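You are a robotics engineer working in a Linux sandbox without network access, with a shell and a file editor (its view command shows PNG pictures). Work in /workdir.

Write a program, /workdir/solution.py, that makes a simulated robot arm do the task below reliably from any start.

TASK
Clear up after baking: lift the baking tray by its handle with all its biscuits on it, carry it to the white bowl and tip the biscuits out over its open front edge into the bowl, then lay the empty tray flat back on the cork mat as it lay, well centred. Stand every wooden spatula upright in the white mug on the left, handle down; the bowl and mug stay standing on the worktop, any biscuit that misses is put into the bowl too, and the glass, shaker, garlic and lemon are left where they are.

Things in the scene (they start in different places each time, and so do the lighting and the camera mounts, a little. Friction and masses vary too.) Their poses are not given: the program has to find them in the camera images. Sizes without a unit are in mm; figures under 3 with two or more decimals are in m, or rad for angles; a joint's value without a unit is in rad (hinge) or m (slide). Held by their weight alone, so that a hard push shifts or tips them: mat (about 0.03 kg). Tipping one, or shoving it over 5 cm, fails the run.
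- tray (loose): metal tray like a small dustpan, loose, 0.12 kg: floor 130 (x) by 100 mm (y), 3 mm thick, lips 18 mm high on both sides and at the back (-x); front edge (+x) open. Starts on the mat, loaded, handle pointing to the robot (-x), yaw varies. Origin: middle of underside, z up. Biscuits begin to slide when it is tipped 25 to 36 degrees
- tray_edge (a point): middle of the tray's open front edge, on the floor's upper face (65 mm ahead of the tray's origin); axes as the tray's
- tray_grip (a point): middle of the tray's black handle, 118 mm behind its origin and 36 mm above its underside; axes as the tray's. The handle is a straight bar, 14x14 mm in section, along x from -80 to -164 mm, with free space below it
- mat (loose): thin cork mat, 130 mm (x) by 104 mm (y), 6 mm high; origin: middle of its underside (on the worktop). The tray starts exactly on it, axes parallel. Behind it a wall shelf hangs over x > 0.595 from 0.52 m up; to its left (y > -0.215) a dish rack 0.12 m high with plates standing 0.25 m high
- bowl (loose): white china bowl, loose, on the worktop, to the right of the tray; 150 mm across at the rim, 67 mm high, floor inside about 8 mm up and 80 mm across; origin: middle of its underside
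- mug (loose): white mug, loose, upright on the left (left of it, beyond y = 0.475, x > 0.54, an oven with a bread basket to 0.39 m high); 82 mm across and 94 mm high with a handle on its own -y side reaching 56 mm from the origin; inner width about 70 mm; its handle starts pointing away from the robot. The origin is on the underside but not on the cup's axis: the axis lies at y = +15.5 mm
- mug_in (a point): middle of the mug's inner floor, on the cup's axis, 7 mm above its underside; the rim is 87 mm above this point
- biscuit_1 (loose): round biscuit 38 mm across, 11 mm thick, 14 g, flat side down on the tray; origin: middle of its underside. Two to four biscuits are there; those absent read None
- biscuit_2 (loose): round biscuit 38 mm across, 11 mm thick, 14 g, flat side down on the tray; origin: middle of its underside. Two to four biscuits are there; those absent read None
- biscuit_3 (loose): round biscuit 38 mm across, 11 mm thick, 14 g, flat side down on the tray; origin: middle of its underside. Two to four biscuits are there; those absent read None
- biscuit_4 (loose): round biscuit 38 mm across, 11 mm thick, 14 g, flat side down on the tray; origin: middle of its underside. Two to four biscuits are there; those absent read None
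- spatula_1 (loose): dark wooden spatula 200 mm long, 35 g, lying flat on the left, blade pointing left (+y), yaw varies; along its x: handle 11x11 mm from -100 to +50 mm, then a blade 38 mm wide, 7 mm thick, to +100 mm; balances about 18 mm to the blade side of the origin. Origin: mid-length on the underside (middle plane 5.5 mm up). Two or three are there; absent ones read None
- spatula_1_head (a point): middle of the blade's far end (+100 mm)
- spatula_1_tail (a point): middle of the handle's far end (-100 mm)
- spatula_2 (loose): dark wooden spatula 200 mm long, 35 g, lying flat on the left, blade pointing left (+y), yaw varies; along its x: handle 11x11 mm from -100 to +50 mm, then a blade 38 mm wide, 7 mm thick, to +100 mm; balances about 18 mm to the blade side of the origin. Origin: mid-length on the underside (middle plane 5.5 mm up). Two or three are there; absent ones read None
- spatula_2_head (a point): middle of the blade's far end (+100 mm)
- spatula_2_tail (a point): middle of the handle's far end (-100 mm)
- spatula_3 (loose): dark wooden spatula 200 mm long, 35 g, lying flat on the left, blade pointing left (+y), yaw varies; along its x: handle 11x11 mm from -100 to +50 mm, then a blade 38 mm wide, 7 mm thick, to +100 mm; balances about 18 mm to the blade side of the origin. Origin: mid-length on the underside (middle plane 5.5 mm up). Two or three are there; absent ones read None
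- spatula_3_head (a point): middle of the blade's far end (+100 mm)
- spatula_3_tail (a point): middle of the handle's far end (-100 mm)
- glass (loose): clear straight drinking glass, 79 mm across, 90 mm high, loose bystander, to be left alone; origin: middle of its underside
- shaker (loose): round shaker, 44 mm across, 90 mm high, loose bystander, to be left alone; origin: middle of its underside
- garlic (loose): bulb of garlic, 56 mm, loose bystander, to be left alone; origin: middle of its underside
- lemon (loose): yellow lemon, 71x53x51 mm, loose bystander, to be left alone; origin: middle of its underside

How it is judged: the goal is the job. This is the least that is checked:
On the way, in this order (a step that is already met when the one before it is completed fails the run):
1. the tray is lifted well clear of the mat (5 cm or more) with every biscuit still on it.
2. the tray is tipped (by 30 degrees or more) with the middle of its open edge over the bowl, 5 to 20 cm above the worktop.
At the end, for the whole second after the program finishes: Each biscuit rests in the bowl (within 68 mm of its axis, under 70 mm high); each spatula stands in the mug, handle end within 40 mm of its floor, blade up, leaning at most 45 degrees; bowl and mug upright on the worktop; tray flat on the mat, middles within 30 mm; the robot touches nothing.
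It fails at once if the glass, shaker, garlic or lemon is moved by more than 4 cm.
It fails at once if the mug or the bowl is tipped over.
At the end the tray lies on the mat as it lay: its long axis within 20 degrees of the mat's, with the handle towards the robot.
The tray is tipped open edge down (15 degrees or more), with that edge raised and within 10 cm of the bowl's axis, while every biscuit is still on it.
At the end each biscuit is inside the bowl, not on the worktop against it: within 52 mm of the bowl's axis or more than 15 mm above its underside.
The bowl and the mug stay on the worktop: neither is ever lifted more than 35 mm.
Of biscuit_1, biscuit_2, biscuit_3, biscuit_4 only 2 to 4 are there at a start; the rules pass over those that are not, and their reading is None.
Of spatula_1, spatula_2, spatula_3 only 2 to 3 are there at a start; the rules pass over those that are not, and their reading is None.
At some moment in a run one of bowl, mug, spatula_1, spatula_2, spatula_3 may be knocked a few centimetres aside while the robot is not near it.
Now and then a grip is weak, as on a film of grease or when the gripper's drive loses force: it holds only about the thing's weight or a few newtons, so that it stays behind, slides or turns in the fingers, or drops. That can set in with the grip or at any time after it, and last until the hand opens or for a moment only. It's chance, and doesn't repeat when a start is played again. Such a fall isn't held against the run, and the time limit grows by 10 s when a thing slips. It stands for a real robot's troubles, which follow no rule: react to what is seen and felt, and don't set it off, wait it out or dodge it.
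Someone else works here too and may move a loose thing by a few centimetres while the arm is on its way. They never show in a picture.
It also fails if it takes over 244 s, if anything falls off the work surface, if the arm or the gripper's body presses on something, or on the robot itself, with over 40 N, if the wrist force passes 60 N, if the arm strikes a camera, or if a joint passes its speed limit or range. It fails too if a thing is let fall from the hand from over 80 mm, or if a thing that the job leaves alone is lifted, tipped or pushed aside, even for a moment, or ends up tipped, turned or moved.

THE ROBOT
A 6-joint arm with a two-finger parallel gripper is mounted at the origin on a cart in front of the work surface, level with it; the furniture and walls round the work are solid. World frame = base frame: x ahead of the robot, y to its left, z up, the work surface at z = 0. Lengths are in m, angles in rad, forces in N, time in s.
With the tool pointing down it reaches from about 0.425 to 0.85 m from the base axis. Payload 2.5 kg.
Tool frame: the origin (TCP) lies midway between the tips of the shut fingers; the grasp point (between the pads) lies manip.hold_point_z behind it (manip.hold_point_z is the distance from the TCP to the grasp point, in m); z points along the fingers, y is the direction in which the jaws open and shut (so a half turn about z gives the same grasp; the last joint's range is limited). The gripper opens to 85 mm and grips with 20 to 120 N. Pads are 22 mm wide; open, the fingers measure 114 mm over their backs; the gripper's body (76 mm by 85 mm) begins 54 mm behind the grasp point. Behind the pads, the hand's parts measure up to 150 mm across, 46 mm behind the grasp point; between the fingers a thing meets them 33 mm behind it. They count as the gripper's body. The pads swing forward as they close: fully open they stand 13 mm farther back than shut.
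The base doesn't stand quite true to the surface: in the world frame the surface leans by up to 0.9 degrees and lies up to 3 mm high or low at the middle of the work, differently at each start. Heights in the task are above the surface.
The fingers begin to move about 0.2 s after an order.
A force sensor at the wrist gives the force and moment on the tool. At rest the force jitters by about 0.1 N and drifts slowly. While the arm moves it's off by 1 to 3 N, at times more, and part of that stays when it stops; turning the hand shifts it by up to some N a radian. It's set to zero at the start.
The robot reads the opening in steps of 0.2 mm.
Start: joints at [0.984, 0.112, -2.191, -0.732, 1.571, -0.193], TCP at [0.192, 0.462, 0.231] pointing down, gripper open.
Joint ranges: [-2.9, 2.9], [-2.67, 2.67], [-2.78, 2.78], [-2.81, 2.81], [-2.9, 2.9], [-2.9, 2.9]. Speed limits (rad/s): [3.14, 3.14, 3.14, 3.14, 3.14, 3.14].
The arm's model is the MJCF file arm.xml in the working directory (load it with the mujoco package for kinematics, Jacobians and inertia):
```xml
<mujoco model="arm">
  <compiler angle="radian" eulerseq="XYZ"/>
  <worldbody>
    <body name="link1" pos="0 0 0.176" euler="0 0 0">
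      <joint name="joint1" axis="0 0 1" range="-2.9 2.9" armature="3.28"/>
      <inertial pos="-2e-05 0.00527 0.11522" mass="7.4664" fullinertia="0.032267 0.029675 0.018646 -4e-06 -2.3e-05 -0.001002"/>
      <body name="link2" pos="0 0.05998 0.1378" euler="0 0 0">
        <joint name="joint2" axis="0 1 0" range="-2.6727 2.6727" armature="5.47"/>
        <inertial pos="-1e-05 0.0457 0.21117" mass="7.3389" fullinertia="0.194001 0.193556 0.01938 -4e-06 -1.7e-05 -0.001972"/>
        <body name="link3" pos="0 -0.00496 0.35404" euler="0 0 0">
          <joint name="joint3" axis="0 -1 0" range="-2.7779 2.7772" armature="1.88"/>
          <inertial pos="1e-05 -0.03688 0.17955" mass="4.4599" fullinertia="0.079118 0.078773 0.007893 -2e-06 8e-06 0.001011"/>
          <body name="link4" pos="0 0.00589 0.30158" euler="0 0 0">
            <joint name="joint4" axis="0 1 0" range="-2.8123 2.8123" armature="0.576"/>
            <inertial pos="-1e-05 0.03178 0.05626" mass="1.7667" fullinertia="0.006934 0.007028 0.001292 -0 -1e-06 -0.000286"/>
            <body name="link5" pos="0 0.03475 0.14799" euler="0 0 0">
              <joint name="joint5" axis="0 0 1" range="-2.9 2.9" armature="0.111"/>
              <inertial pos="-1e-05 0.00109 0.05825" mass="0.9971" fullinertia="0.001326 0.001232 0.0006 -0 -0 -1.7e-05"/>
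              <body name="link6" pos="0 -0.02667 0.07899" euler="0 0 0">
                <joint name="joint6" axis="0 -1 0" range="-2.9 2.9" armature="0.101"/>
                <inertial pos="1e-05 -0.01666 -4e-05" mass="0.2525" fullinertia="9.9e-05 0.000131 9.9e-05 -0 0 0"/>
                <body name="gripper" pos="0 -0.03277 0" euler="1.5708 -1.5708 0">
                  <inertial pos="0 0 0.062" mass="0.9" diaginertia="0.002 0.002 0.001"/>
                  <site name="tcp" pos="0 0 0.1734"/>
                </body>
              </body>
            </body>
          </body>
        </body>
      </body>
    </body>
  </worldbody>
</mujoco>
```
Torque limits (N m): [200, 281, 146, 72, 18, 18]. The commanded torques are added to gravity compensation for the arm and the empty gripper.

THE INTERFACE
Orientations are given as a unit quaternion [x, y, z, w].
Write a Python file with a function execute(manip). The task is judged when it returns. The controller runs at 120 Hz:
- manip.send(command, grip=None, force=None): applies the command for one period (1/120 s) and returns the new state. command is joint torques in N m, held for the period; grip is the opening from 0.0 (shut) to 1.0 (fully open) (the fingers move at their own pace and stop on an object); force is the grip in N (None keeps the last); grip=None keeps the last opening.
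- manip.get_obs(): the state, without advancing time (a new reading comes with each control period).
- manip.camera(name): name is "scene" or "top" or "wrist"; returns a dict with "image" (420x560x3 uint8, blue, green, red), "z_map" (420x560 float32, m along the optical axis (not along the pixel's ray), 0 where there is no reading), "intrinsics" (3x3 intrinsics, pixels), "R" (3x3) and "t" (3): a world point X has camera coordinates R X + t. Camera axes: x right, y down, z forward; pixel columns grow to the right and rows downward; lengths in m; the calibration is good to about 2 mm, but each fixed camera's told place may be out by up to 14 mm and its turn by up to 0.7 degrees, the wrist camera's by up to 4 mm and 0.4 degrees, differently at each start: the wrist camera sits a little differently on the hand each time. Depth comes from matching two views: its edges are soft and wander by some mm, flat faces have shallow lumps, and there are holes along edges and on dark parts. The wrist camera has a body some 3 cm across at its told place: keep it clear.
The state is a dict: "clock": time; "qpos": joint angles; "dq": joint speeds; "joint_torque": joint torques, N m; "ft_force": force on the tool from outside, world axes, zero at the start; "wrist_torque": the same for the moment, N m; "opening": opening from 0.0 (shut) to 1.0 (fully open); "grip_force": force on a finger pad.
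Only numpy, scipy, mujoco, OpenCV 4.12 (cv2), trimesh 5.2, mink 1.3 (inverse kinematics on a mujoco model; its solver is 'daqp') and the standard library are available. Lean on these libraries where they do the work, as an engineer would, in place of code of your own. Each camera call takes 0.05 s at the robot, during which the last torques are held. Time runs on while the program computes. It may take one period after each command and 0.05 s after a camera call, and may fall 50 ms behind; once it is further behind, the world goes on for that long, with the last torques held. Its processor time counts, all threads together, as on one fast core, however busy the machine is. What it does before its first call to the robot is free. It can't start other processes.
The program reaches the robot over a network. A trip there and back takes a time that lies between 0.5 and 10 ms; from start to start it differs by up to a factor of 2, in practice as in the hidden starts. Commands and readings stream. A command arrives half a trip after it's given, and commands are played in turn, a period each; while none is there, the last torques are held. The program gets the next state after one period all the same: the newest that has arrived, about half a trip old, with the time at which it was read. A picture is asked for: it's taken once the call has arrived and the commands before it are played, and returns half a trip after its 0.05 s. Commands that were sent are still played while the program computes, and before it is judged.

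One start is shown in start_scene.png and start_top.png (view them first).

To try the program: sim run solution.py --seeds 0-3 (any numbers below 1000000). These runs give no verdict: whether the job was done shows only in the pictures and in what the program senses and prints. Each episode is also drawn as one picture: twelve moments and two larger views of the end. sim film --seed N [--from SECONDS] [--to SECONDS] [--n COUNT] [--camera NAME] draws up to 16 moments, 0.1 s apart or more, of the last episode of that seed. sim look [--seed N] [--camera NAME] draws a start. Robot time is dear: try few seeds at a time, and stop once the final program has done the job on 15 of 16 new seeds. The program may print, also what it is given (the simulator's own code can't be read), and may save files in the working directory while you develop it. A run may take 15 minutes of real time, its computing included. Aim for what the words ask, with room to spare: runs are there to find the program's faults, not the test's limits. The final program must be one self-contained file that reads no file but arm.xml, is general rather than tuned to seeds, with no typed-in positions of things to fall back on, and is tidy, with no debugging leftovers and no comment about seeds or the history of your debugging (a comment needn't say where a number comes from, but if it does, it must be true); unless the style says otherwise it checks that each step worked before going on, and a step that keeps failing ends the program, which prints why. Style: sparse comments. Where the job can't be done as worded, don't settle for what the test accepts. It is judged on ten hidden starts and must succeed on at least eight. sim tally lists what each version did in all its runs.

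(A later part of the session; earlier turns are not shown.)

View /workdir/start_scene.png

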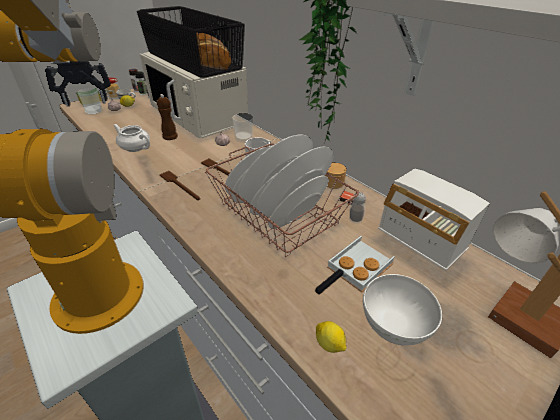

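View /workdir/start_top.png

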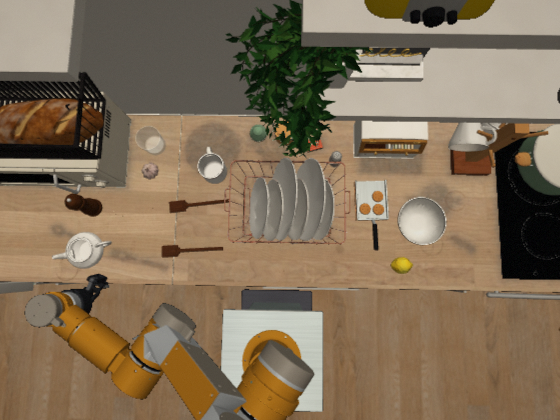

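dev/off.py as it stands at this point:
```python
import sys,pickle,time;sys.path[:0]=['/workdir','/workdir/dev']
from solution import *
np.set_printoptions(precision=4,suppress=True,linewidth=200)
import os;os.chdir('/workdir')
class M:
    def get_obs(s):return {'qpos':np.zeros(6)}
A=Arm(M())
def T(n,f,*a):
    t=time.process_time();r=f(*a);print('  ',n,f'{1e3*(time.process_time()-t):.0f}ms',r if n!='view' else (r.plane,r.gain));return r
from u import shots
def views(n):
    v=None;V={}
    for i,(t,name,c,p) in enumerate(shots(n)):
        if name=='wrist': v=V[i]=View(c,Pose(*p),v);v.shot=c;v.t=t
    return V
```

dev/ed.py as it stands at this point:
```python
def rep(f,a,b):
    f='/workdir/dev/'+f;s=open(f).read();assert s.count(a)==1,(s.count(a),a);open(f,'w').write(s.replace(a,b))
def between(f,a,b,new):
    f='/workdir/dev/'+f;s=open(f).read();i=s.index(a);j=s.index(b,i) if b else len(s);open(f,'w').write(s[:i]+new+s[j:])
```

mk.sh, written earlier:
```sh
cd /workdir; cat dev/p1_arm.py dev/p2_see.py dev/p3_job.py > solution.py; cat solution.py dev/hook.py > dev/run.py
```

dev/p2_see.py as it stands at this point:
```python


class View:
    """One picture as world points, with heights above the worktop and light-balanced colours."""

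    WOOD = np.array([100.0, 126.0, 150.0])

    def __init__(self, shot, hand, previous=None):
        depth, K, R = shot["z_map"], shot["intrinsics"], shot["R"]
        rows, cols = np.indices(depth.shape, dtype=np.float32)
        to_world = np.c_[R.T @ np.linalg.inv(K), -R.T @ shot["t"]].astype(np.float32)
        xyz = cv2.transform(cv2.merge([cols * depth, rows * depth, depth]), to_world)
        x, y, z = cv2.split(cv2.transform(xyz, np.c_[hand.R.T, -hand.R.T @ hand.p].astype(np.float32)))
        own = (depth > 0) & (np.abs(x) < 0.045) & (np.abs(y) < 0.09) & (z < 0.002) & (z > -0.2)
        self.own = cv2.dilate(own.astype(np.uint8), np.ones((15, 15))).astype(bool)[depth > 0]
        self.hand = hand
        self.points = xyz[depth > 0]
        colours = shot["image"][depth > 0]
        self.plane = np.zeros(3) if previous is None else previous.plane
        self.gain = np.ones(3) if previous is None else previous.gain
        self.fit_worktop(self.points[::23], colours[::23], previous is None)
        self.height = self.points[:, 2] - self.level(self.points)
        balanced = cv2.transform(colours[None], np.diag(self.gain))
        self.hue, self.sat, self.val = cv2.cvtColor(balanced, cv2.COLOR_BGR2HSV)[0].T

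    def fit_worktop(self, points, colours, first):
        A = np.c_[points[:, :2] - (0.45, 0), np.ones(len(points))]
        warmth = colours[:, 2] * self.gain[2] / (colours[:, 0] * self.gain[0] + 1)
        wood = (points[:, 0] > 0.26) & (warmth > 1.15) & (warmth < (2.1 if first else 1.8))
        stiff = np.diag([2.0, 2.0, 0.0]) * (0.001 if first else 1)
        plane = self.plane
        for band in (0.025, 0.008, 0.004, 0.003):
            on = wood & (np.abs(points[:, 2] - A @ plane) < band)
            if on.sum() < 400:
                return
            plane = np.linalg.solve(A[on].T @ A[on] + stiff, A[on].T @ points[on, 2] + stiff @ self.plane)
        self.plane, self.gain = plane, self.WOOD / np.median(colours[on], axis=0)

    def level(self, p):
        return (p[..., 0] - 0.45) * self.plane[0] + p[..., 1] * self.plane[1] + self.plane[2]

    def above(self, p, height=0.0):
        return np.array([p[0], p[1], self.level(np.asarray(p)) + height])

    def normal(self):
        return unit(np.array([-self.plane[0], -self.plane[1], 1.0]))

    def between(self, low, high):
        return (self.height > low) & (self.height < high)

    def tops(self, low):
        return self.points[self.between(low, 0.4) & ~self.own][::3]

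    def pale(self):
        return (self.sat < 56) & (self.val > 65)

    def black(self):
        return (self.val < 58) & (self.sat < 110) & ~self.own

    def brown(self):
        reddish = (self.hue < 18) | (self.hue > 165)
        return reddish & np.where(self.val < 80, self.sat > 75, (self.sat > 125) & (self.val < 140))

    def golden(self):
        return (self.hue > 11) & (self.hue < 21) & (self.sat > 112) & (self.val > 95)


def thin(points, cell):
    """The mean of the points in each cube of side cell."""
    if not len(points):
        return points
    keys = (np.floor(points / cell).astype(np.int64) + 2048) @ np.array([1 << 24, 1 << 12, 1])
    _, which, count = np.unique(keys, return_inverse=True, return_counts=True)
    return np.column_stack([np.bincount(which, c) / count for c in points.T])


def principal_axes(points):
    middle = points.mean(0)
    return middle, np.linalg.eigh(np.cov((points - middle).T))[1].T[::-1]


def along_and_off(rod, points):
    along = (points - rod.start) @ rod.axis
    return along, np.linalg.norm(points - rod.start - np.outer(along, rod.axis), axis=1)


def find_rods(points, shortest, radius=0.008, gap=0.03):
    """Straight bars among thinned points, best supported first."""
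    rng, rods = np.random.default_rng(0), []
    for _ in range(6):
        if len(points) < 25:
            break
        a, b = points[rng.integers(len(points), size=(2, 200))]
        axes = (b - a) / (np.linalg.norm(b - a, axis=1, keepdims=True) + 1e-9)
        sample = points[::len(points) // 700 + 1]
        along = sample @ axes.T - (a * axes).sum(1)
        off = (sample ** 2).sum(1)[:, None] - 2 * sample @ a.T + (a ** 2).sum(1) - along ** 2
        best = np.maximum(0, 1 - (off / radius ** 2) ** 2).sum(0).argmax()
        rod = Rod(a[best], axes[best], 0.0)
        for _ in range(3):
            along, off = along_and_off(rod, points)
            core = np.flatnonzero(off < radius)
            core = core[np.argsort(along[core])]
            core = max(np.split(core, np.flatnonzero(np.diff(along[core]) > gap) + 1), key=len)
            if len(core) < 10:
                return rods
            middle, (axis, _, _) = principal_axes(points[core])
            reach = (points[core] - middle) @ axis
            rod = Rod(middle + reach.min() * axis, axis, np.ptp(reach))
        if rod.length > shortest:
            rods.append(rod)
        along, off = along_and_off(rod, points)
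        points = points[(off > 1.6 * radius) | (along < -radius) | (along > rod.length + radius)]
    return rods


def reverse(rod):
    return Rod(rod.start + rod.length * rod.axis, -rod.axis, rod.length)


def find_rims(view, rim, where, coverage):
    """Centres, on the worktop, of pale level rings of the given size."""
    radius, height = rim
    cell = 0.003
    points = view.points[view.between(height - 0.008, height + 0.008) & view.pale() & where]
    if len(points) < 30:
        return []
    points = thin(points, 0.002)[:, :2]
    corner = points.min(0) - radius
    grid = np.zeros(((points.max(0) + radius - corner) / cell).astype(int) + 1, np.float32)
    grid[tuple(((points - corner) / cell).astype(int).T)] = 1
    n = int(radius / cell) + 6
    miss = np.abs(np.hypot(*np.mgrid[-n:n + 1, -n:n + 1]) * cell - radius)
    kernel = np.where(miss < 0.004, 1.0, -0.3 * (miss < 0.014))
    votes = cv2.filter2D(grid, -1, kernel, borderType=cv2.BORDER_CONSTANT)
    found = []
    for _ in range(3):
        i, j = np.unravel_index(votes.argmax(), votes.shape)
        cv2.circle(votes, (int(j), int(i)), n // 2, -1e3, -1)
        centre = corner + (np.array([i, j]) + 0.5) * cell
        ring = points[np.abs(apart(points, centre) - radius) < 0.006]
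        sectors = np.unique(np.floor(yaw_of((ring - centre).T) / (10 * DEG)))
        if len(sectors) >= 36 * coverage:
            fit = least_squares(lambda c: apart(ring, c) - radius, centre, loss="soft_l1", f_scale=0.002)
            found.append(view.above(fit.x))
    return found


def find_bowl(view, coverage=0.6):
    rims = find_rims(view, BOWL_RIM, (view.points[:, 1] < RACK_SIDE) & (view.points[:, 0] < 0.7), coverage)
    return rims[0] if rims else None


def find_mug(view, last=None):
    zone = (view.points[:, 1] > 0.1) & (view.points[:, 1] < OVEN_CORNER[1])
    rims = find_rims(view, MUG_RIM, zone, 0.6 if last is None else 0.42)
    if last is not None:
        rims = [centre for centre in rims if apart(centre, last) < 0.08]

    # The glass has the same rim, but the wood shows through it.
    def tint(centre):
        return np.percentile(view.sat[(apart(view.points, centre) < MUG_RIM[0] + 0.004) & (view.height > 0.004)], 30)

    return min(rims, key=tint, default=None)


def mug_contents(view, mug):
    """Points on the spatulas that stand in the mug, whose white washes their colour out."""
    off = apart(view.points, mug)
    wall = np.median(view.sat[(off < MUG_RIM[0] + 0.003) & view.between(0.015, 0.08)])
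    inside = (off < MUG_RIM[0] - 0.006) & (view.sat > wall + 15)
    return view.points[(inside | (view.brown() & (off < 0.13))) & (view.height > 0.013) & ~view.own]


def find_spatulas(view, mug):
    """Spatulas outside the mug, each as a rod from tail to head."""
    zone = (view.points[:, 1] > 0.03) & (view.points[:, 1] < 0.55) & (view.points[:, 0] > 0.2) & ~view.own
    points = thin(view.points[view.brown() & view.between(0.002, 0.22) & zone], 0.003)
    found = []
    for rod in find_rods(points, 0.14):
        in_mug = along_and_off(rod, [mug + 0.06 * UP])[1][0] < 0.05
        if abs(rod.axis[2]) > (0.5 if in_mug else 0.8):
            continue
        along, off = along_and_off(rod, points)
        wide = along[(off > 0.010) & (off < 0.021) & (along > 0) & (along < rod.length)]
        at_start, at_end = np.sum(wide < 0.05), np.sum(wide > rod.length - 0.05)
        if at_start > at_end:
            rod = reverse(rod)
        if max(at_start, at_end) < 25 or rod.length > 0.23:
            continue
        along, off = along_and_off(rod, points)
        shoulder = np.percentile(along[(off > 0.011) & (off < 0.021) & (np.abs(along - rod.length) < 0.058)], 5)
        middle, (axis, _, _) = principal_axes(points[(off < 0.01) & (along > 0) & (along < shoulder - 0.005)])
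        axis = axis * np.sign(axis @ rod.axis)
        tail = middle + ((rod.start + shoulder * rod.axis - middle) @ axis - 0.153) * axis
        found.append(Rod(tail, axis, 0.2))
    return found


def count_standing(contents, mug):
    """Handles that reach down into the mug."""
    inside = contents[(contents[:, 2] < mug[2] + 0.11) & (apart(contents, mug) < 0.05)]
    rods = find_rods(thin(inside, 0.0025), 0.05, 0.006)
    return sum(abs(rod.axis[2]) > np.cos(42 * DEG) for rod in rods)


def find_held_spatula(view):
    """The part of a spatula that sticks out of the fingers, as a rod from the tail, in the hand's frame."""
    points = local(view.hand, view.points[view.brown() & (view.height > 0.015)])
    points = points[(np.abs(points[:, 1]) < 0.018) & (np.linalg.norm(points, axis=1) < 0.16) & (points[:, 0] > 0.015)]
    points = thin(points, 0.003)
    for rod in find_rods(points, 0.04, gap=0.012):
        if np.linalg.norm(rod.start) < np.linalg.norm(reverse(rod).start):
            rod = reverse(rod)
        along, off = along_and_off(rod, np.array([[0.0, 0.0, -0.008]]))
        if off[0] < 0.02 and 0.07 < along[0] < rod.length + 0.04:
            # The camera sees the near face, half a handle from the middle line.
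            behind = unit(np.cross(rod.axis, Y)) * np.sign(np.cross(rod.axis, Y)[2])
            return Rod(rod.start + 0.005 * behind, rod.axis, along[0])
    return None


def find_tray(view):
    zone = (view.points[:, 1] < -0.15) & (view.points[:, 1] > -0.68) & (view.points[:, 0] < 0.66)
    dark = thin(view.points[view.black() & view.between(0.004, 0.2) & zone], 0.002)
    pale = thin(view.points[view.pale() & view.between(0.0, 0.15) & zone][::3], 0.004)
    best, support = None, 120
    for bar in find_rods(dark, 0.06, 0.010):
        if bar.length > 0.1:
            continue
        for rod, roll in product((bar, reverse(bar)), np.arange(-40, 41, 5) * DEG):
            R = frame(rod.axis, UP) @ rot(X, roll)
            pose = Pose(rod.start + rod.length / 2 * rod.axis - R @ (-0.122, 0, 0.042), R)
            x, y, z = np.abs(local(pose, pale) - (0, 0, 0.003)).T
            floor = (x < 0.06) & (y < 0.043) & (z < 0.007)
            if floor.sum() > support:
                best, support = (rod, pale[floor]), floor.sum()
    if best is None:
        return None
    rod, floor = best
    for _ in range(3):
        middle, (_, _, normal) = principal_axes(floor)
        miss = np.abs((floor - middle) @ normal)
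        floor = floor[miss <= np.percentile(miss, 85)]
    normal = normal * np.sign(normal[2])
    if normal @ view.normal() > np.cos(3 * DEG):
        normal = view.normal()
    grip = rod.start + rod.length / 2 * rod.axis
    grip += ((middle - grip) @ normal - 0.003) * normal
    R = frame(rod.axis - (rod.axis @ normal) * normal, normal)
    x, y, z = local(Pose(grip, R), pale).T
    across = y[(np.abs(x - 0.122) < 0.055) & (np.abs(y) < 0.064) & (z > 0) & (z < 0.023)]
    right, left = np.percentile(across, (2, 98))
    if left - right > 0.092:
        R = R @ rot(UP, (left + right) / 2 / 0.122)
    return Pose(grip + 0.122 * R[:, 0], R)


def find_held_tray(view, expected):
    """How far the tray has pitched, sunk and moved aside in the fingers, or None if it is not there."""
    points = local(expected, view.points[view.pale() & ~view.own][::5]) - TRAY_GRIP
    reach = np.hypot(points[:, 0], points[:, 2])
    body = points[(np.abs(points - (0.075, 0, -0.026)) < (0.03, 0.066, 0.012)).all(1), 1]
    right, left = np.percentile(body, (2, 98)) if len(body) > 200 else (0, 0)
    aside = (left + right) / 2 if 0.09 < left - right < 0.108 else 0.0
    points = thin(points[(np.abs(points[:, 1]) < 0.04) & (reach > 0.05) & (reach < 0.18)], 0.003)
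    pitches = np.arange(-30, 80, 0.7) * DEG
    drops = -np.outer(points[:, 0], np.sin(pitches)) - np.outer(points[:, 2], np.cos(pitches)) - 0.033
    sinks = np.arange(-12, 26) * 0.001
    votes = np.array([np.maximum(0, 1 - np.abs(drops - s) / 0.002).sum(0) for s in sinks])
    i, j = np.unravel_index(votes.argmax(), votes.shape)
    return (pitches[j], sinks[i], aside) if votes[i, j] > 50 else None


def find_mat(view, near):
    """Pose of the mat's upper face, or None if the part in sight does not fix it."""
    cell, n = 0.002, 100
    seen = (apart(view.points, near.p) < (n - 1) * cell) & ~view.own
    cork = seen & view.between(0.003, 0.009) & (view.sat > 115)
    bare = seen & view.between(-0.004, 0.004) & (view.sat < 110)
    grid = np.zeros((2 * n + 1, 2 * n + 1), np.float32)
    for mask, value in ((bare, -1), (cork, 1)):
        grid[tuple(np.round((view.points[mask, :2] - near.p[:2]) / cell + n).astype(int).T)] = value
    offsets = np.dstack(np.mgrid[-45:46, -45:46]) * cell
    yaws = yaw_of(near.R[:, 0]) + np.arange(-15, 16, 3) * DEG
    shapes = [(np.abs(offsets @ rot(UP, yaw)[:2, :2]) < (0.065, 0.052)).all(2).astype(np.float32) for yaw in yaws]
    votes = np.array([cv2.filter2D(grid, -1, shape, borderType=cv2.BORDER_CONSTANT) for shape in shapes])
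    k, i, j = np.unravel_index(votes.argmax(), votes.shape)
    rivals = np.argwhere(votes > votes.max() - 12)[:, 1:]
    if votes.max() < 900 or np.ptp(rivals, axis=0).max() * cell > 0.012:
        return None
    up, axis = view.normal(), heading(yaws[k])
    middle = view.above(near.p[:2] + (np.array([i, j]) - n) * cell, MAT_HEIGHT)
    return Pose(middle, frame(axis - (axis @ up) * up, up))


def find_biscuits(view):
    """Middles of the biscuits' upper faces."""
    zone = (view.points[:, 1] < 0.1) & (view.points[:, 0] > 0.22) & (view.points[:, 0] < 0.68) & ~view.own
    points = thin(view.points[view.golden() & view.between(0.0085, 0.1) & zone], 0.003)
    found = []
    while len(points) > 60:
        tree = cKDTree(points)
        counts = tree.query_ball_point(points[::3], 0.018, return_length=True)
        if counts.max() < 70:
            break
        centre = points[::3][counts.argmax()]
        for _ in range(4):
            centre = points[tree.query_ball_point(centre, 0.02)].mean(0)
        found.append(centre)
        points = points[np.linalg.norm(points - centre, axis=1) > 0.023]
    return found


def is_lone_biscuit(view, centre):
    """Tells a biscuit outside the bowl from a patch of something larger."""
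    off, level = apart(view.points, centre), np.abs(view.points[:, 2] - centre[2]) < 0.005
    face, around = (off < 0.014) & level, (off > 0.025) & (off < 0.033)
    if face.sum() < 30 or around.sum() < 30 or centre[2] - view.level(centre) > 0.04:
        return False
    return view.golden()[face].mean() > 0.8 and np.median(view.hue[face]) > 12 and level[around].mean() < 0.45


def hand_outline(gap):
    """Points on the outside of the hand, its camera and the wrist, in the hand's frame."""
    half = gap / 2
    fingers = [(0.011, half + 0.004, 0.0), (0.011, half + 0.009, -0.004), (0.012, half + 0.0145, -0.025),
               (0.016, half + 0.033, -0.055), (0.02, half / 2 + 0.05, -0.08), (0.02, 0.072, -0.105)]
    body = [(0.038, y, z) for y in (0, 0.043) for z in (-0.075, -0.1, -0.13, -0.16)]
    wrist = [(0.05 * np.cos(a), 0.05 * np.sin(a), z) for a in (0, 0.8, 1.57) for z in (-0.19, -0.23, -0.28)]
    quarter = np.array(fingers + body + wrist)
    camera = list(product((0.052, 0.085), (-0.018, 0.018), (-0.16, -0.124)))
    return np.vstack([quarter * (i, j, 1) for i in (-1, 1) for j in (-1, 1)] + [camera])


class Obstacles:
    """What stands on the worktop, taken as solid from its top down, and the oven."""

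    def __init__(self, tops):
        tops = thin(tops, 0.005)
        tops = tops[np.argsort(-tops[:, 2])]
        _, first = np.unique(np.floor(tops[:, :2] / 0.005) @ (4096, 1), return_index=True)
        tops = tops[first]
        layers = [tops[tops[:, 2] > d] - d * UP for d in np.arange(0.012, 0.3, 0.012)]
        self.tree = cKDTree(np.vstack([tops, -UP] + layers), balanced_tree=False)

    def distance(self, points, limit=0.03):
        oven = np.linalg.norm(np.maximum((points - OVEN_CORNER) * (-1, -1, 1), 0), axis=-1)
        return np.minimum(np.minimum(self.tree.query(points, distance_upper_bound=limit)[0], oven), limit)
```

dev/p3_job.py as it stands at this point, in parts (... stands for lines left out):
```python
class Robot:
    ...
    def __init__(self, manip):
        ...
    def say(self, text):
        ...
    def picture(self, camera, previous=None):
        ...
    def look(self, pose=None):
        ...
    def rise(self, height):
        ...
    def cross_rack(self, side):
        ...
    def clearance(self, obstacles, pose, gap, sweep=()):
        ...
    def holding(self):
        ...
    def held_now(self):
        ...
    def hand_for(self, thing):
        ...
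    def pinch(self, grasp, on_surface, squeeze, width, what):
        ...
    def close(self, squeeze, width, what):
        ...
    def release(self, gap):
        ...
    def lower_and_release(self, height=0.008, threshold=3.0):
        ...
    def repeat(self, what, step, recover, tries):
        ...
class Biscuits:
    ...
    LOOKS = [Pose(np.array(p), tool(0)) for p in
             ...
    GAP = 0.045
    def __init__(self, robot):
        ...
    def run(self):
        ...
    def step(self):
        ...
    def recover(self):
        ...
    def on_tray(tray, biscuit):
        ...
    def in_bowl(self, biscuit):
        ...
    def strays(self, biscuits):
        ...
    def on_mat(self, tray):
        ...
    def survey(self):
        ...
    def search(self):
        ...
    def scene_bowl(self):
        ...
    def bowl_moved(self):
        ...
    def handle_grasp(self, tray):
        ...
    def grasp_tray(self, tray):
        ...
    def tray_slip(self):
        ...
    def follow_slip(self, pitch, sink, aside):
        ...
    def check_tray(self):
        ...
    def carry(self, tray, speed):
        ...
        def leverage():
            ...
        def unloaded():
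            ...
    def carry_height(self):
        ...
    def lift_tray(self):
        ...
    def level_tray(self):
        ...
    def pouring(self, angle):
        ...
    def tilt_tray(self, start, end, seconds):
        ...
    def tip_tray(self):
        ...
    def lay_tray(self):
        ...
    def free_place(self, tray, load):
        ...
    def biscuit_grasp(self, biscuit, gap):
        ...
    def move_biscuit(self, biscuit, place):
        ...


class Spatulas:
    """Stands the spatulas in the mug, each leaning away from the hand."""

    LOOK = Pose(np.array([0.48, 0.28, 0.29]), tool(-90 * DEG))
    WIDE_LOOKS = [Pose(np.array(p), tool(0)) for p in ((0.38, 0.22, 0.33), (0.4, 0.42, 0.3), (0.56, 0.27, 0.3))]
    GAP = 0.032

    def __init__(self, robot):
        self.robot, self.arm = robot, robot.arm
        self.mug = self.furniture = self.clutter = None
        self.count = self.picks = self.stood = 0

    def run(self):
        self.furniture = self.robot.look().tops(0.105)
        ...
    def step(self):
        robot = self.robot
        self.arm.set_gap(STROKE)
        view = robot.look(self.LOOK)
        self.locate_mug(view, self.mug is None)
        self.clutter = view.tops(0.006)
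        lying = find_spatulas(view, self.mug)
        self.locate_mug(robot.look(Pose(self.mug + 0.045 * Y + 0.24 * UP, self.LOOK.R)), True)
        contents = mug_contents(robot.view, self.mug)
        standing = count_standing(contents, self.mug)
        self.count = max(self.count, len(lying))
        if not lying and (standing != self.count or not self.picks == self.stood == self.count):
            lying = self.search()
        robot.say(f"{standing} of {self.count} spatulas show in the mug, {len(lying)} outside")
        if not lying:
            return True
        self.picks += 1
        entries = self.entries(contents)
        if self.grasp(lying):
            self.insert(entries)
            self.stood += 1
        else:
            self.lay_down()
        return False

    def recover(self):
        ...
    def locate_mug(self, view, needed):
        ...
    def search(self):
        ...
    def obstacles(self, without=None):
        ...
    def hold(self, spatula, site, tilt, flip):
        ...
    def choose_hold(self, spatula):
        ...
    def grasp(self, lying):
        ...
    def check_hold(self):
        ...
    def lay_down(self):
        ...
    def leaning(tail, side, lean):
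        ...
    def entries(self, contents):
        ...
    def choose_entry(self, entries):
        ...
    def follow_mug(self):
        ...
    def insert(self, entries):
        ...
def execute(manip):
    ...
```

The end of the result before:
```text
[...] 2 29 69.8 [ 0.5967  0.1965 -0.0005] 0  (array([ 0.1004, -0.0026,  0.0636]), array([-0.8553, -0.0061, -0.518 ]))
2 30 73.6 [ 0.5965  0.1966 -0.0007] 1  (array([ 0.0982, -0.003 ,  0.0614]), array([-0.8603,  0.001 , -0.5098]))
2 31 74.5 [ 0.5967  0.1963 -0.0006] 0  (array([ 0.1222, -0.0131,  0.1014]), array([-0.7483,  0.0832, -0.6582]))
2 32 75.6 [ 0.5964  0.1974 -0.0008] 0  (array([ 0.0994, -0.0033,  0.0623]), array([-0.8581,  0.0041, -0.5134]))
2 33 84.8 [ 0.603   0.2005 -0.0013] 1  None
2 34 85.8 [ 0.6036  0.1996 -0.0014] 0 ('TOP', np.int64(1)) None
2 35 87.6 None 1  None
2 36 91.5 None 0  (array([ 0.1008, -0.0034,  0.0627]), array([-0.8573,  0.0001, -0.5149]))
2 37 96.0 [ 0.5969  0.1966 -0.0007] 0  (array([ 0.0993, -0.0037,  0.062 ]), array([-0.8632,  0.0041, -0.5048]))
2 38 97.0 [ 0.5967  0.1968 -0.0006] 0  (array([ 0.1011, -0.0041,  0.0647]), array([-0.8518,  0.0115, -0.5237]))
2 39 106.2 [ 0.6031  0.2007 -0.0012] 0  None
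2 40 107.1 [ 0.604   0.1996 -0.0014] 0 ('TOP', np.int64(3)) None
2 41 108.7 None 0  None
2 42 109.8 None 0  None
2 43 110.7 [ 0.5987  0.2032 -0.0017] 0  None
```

```bash
cd /workdir/dev; python -c "
from off import *
for n in ('r2','r0',0,1,2):
  V=views(n);last=None
  for i,v in V.items():
    if v.hand.p[1]>0 and v.hand.p[0]>.45:
      m=find_mug(v,last)
      last=m if m is not None else last
      if last is None or apart(v.hand.p,last+.035*Y)>.017 or v.hand.R[2,2]>-.99: continue
      c=mug_contents(v,last);c=c[(c[:,2]>.018)]
      f=c[apart(c,last)<.034]*(1,1,0)
      print(n,i,len(thin(c,.003)),len(thin(c[c[:,2]<.13],.003)),len(thin(f,.002)),len(c) and np.percentile(c[:,2],99.5).round(3))
"
```

```text
r2 20 5 5 0 0.02
r2 26 1051 416 188 0.184
r2 32 1695 712 334 0.194
r2 38 2303 984 476 0.198
r0 16 18 18 0 0.096
r0 22 1077 452 168 0.18
r0 28 1670 707 300 0.192
0 17 0 0 0 0
0 23 919 459 168 0.176
0 29 1475 605 277 0.199
1 23 0 0 0 0
1 26 0 0 0 0
1 32 1069 479 165 0.177
1 35 1107 492 175 0.177
1 38 1045 484 175 0.177
1 41 1092 475 163 0.177
1 44 1100 492 174 0.177
1 47 1057 467 171 0.177
1 50 1130 529 171 0.177
1 53 1103 497 168 0.177
2 17 0 0 0 0
2 23 1065 499 158 0.176
2 34 1055 440 151 0.178
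2 40 1571 686 296 0.184
```

```bash
cd /workdir/dev; python - <<'E'
from ed import *
between('p2_see.py',"def count_standing","def find_held_spatula","")
between('p3_job.py',"        standing = count_standing","        entries = self.entries","""        filled = len(thin(contents, 0.003))
        if abs(filled - self.filled) > self.ONE_MORE:
            self.standing += 1 if filled > self.filled else -1
        self.filled, self.count = filled, max(self.count, len(lying))
        if not lying and (self.standing < self.count or self.count < 2):
            lying = self.search()
            if not lying:
                raise Failure("a spatula shows neither in the mug nor on the worktop")
        robot.say(f"{self.standing} spatulas in the mug, {len(lying)} outside  DBG {filled}")
        if not lying:
            return True
""")
rep('p3_job.py',"            self.stood += 1\n","")
rep('p3_job.py',"self.count = self.picks = self.stood = 0","self.count = self.standing = self.filled = 0")
rep('p3_job.py',"    GAP = 0.032\n","    GAP = 0.032\n    ONE_MORE = 220  # 3 mm cells of wood that a further spatula adds, at the least, to the view into the mug\n")
E
cat > inj.py <<'E'
import sys
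# usage: inj.py name "[(nth_close, delay, gap, duration)]" [extra code]
s=open('/workdir/dev/run.py').read()
s+=f'''
_EV={sys.argv[2]}
_st={{'n':0,'t':None,'g':1}}
def INJECT(last,k):
    t=last['o']['clock']
    if k['grip']==0 and _st['g']!=0:_st['n']+=1;_st['t']=t
    _st['g']=k['grip']
    for n,d,gap,dur in _EV:
        if k['grip']==0 and _st['n']==n and d<t-_st['t']<d+dur:
            if (n,d) not in _st:_st[(n,d)]=1;print('INJECT',t)
            k['grip']=gap/0.085;k['force']=20
'''+(sys.argv[3] if len(sys.argv)>3 else '')
open(f'/workdir/dev/{sys.argv[1]}.py','w').write(s)
E
sh mk.sh; python inj.py ia "[(1,2.0,0.0135,99),(3,4.5,0.0115,99)]"; python inj.py ib "[(1,3.7,0.0135,99),(3,2.9,0.0115,99)]"; python inj.py ic "[(1,7.3,0.0135,99),(3,6.8,0.0115,99)]"; cd ..
(sim run dev/ia.py --seeds 5 > /tmp/a.txt 2>&1 & sim run dev/ib.py --seeds 6 > /tmp/b.txt 2>&1 & sim run dev/ic.py --seeds 7 > /tmp/c.txt 2>&1; wait); cat /tmp/[abc].txt | grep -v "DBG bowl\|DBG touch\|refined"
```

```text
seed 5: ran (103.67 s, 0.12 s of it while the program computed)
  peaks (forces smoothed over 0.04 s; joint_speed as a share of its limit): {'wrist_N': 8.73, 'joint_speed': 0.7}; upsets: ['spatula_3 knocked at 50.3 s']
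  printed:
       4.0 s  4 biscuits on the tray
       4.0 s  DBG tray [0. 0. 0.] [0. 0. 0.] load 4 strays 0 all 4
       7.5 s  setback: the grip gave way
       7.8 s  DBG recover (np.float64(0.0017453292519937964), np.float64(0.001), np.float64(-0.00018812352470267898)) False
      10.6 s  DBG tray [-0.001 -0.    -0.   ] [ 0. -0.  0.] load 4 strays 0 all 4
      14.7 s  DBG sag [ 0.8  1.  -0.3] m [-0.038 -0.133  0.005]
      15.9 s  DBG sag [0.1 0.  0.1] m [-0.022 -0.144  0.006]
      17.6 s  DBG sag [ 0.1  0.  -0.1] m [-0.003 -0.136  0.021]
      22.2 s  DBG sag [0.1 0.  0.2] m [0.03  0.808 0.042]
      24.9 s  DBG sag [ 0.1  0.  -0.3] m [-0.003 -0.079  0.023]
      24.9 s  DBG mat [-0.0019 -0.0041  0.0001] 0.0004701480737328305
      26.1 s  DBG sag [0.1 0.  0.2] m [-0.032 -0.106  0.007]
      28.1 s  DBG laid [-0.  0.  0.]
      30.7 s  DBG tray [ 0.002  0.002 -0.   ] [-0. -0.  1.] load 0 strays 0 all 3
      33.7 s  tray on the mat; 3 of 4 biscuits show in the bowl, none outside
      38.8 s  0 spatulas in the mug, 2 outside  DBG 67
      38.9 s  DBG hold 0.0100 True (0.118, 0.5235987755982988, 0) [0.496 0.153 0.008] [-0.1   1.    0.01]
      44.5 s  DBG held [1.001e-01 1.000e-04 6.480e-02] turned 1.4 59
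      45.3 s  DBG entry (array([-0.009,  0.016,  0.   ]), 120, 22) 0.030 mug [ 0.609  0.187 -0.001]
    INJECT 47.7667
      48.8 s  setback: the spatula has slipped
      59.3 s  0 spatulas in the mug, 2 outside  DBG 74
      59.6 s  DBG hold 0.0100 True (0.118, 0.5235987755982988, 0) [0.342 0.127 0.008] [0.07 1.   0.01]
      65.3 s  DBG held [0.1    0.0001 0.0645] turned 1.1 59
      66.1 s  DBG entry (array([-0.009,  0.016,  0.   ]), 120, 22) 0.030 mug [ 0.609  0.187 -0.001]
      69.8 s  DBG held [0.0997 0.0001 0.065 ] turned 0.4 59
      69.8 s  DBG mug [-0.0006  0.0057 -0.001 ]
      73.9 s  DBG short -0.0054
      80.6 s  1 spatulas in the mug, 1 outside  DBG 1081
      80.8 s  DBG hold 0.0025 True (0.106, 0.3839724354387525, 0) [0.512 0.334 0.01 ] [ 0.91 -0.41 -0.01]
      89.2 s  DBG held [0.0963 0.0001 0.0417] turned 0.4 60
      90.1 s  DBG entry (array([0.01 , 0.016, 0.   ]), 120, 16) 0.030 mug [ 0.609  0.187 -0.001]
      91.4 s  DBG held [0.0962 0.0002 0.0425] turned 0.5 60
      91.4 s  DBG mug [-0.0107  0.0021 -0.0012]
      95.3 s  DBG short -0.0036
     102.0 s  2 spatulas in the mug, 0 outside  DBG 1734
     102.0 s  done
    record 4
seed 5 drawn, picture: /workdir/pics/film_16_5.png
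1 run
seed 6: ran (64.63 s, 0.1 s of it while the program computed)
  peaks (forces smoothed over 0.04 s; joint_speed as a share of its limit): {'wrist_N': 54.71, 'joint_speed': 0.7}; upsets: ['bowl knocked at 17.7 s']
  printed:
       4.0 s  3 biscuits on the tray
       4.0 s  DBG tray [0. 0. 0.] [0. 0. 0.] load 3 strays 0 all 3
       8.1 s  DBG sag [ 0.8  1.  -0.1] m [-0.032 -0.128 -0.004]
       9.3 s  DBG sag [ 0.1  0.  -0.2] m [-0.012 -0.167 -0.015]
    INJECT 10.5083
      11.0 s  DBG sag [-0.6  0.  -0. ] m [-0.033 -0.142 -0.027]
      11.0 s  setback: the tray has slipped in the fingers
      11.3 s  DBG recover (np.float64(-0.010471975511966498), np.float64(0.0), np.float64(5.2068739116641755e-05)) False
      15.4 s  DBG tray [-0.11  -0.075  0.055] [-20. -27. -74.] load 3 strays 0 all 3
      19.8 s  setback: the fingers missed the handle
      22.4 s  DBG tray [-0.12  -0.024  0.026] [-10. -20. -75.] load 3 strays 0 all 3
      24.5 s  setback: the hand ran into something
      26.7 s  DBG tray [-0.121 -0.024  0.028] [-15. -18. -75.] load 3 strays 0 all 3
      28.8 s  setback: the hand ran into something
      31.0 s  DBG tray [-0.121 -0.024  0.028] [-16. -17. -74.] load 3 strays 0 all 3
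      33.0 s  setback: the hand ran into something
      35.3 s  DBG tray [-0.122 -0.023  0.028] [-16. -17. -75.] load 3 strays 0 all 3
      37.3 s  setback: the hand ran into something
      39.6 s  DBG tray [-0.122 -0.023  0.028] [-16. -16. -74.] load 3 strays 0 all 3
      41.6 s  setback: the hand ran into something
      43.8 s  DBG tray [-0.122 -0.024  0.028] [-16. -17. -74.] load 3 strays 0 all 3
      45.8 s  setback: the hand ran into something
      48.1 s  DBG tray [-0.122 -0.024  0.028] [-16. -17. -75.] load 3 strays 0 all 3
      50.1 s  setback: the hand ran into something
      52.4 s  DBG tray [-0.121 -0.024  0.028] [-15. -17. -74.] load 3 strays 0 all 3
      54.4 s  setback: the hand ran into something
      56.6 s  DBG tray [-0.122 -0.024  0.028] [-15. -17. -75.] load 3 strays 0 all 3
      58.7 s  setback: the hand ran into something
      60.9 s  DBG tray [-0.122 -0.024  0.028] [-16. -17. -75.] load 3 strays 0 all 3
      62.9 s  setback: the hand ran into something
      62.9 s  stopped: could not get the biscuits into the bowl and the tray onto the mat: the hand ran into something
    record 3
seed 6 drawn, picture: /workdir/pics/film_15_6.png
1 run
seed 7: ran (127.26 s, 0.18 s of it while the program computed)
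  peaks (forces smoothed over 0.04 s; joint_speed as a share of its limit): {'wrist_N': 9.25, 'joint_speed': 0.7}; upsets: ['spatula_1 knocked at 27.1 s']
  printed:
       4.0 s  3 biscuits on the tray
       4.0 s  DBG tray [0. 0. 0.] [0. 0. 0.] load 3 strays 0 all 3
       8.2 s  DBG sag [0.1 1.  1.8] m [-0.026 -0.132  0.006]
       9.4 s  DBG sag [ 0.1  0.  -0.1] m [-0.009 -0.137 -0.004]
      11.1 s  DBG sag [ 0.1  0.  -0.2] m [-0.009 -0.12  -0.   ]
    INJECT 14.15
      14.5 s  setback: the grip gave way
      14.7 s  DBG recover (np.float64(0.01396263401595409), np.float64(-0.001), np.float64(0.0006918148984113581)) False
      21.6 s  DBG tray [-0.089 -0.086  0.054] [-22. -26. -74.] load 0 strays 0 all 2
      26.1 s  DBG sag [0.8 0.  1.7] m [ 0.013 -0.068  0.001]
      28.2 s  DBG sag [-0.6  1.   0.4] m [-0.011  0.441  0.015]
      29.3 s  DBG sag [ 0.1  0.  -0. ] m [-0.015  0.456  0.009]
      30.3 s  setback: the hand cannot reach [ 0.393 -0.319  0.215]
      30.6 s  DBG recover (np.float64(0.01396263401595409), np.float64(-0.001), np.float64(6.587078125016091e-05)) True
      32.0 s  DBG sag [ 0.1  0.  -0.1] m [-0.179  0.927 -0.008]
      32.0 s  DBG mat None None
      33.2 s  DBG sag [ 0.8 -1.   0. ] m [-0.022  0.416  0.017]
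      35.0 s  DBG laid [-0.     -0.     -0.0009]
      37.7 s  DBG tray [-0.001  0.001 -0.   ] [0. 0. 2.] load 0 strays 0 all 3
      41.8 s  DBG sag [0.1 1.  1.7] m [-0.03  -0.095 -0.002]
      43.0 s  DBG sag [ 0.8 -1.  -0.1] m [-0.018 -0.093  0.   ]
      44.8 s  DBG sag [ 0.1  0.  -0.1] m [-0.015 -0.082  0.007]
    INJECT 47.325
      49.4 s  DBG sag [0.1 0.  0.1] m [-0.004  0.753  0.016]
      52.0 s  DBG sag [ 0.1  0.  -0. ] m [-0.018 -0.091  0.009]
      52.0 s  DBG mat [ 0.0021 -0.0019 -0.0004] -3.00216123006533
      53.4 s  DBG sag [-0.6  0.   0. ] m [-0.025 -0.115  0.002]
      55.1 s  DBG laid [-0.     -0.     -0.0009]
      57.7 s  DBG tray [-0.     0.001 -0.   ] [ 0. -0.  1.] load 0 strays 0 all 3
      57.7 s  tray on the mat; 3 of 3 biscuits show in the bowl, none outside
      63.2 s  0 spatulas in the mug, 3 outside  DBG 6
      63.3 s  DBG hold 0.0100 True (0.118, 0.5235987755982988, 0) [0.503 0.187 0.015] [-0.13  0.99  0.01]
      68.9 s  DBG held [ 0.1004 -0.0025  0.0649] turned 1.4 59
      69.7 s  DBG entry (array([-0.009,  0.016,  0.   ]), 120, 22) 0.030 mug [0.6   0.218 0.006]
      73.2 s  DBG held [ 0.0985 -0.0024  0.0633] turned 0.5 59
      73.2 s  DBG mug [-0.0043 -0.0003  0.0001]
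      77.2 s  DBG short -0.0040
      83.8 s  1 spatulas in the mug, 2 outside  DBG 1034
      84.0 s  DBG hold 0.0100 True (0.118, 0.5235987755982988, 0) [0.426 0.146 0.013] [-0.09  1.    0.02]
      89.6 s  DBG held [ 0.1007 -0.0023  0.0644] turned 1.0 59
      90.4 s  DBG entry (array([-0.019,  0.   ,  0.   ]), 120, 16) 0.030 mug [0.599 0.218 0.006]
      93.9 s  DBG held [ 0.0991 -0.0025  0.0637] turned 0.3 59
      93.9 s  DBG mug [-0.004  -0.0001  0.    ]
      98.0 s  DBG short -0.0056
     104.5 s  2 spatulas in the mug, 1 outside  DBG 1592
     104.7 s  DBG hold 0.0100 True (0.118, 0.5235987755982988, 0) [0.303 0.13  0.012] [0.02 1.   0.02]
     110.5 s  DBG held [ 0.1009 -0.002   0.065 ] turned 1.7 59
     111.3 s  DBG entry (array([0.015, 0.012, 0.   ]), 120, 8) 0.018 mug [0.599 0.218 0.006]
     115.0 s  DBG held [ 0.1007 -0.0023  0.0643] turned 0.5 59
     115.0 s  DBG mug [-0.0042 -0.0002  0.    ]
     119.0 s  DBG short -0.0060
     125.5 s  3 spatulas in the mug, 0 outside  DBG 2236
     125.5 s  done
    record 5
seed 7 drawn, picture: /workdir/pics/film_17_7.png
1 run
```

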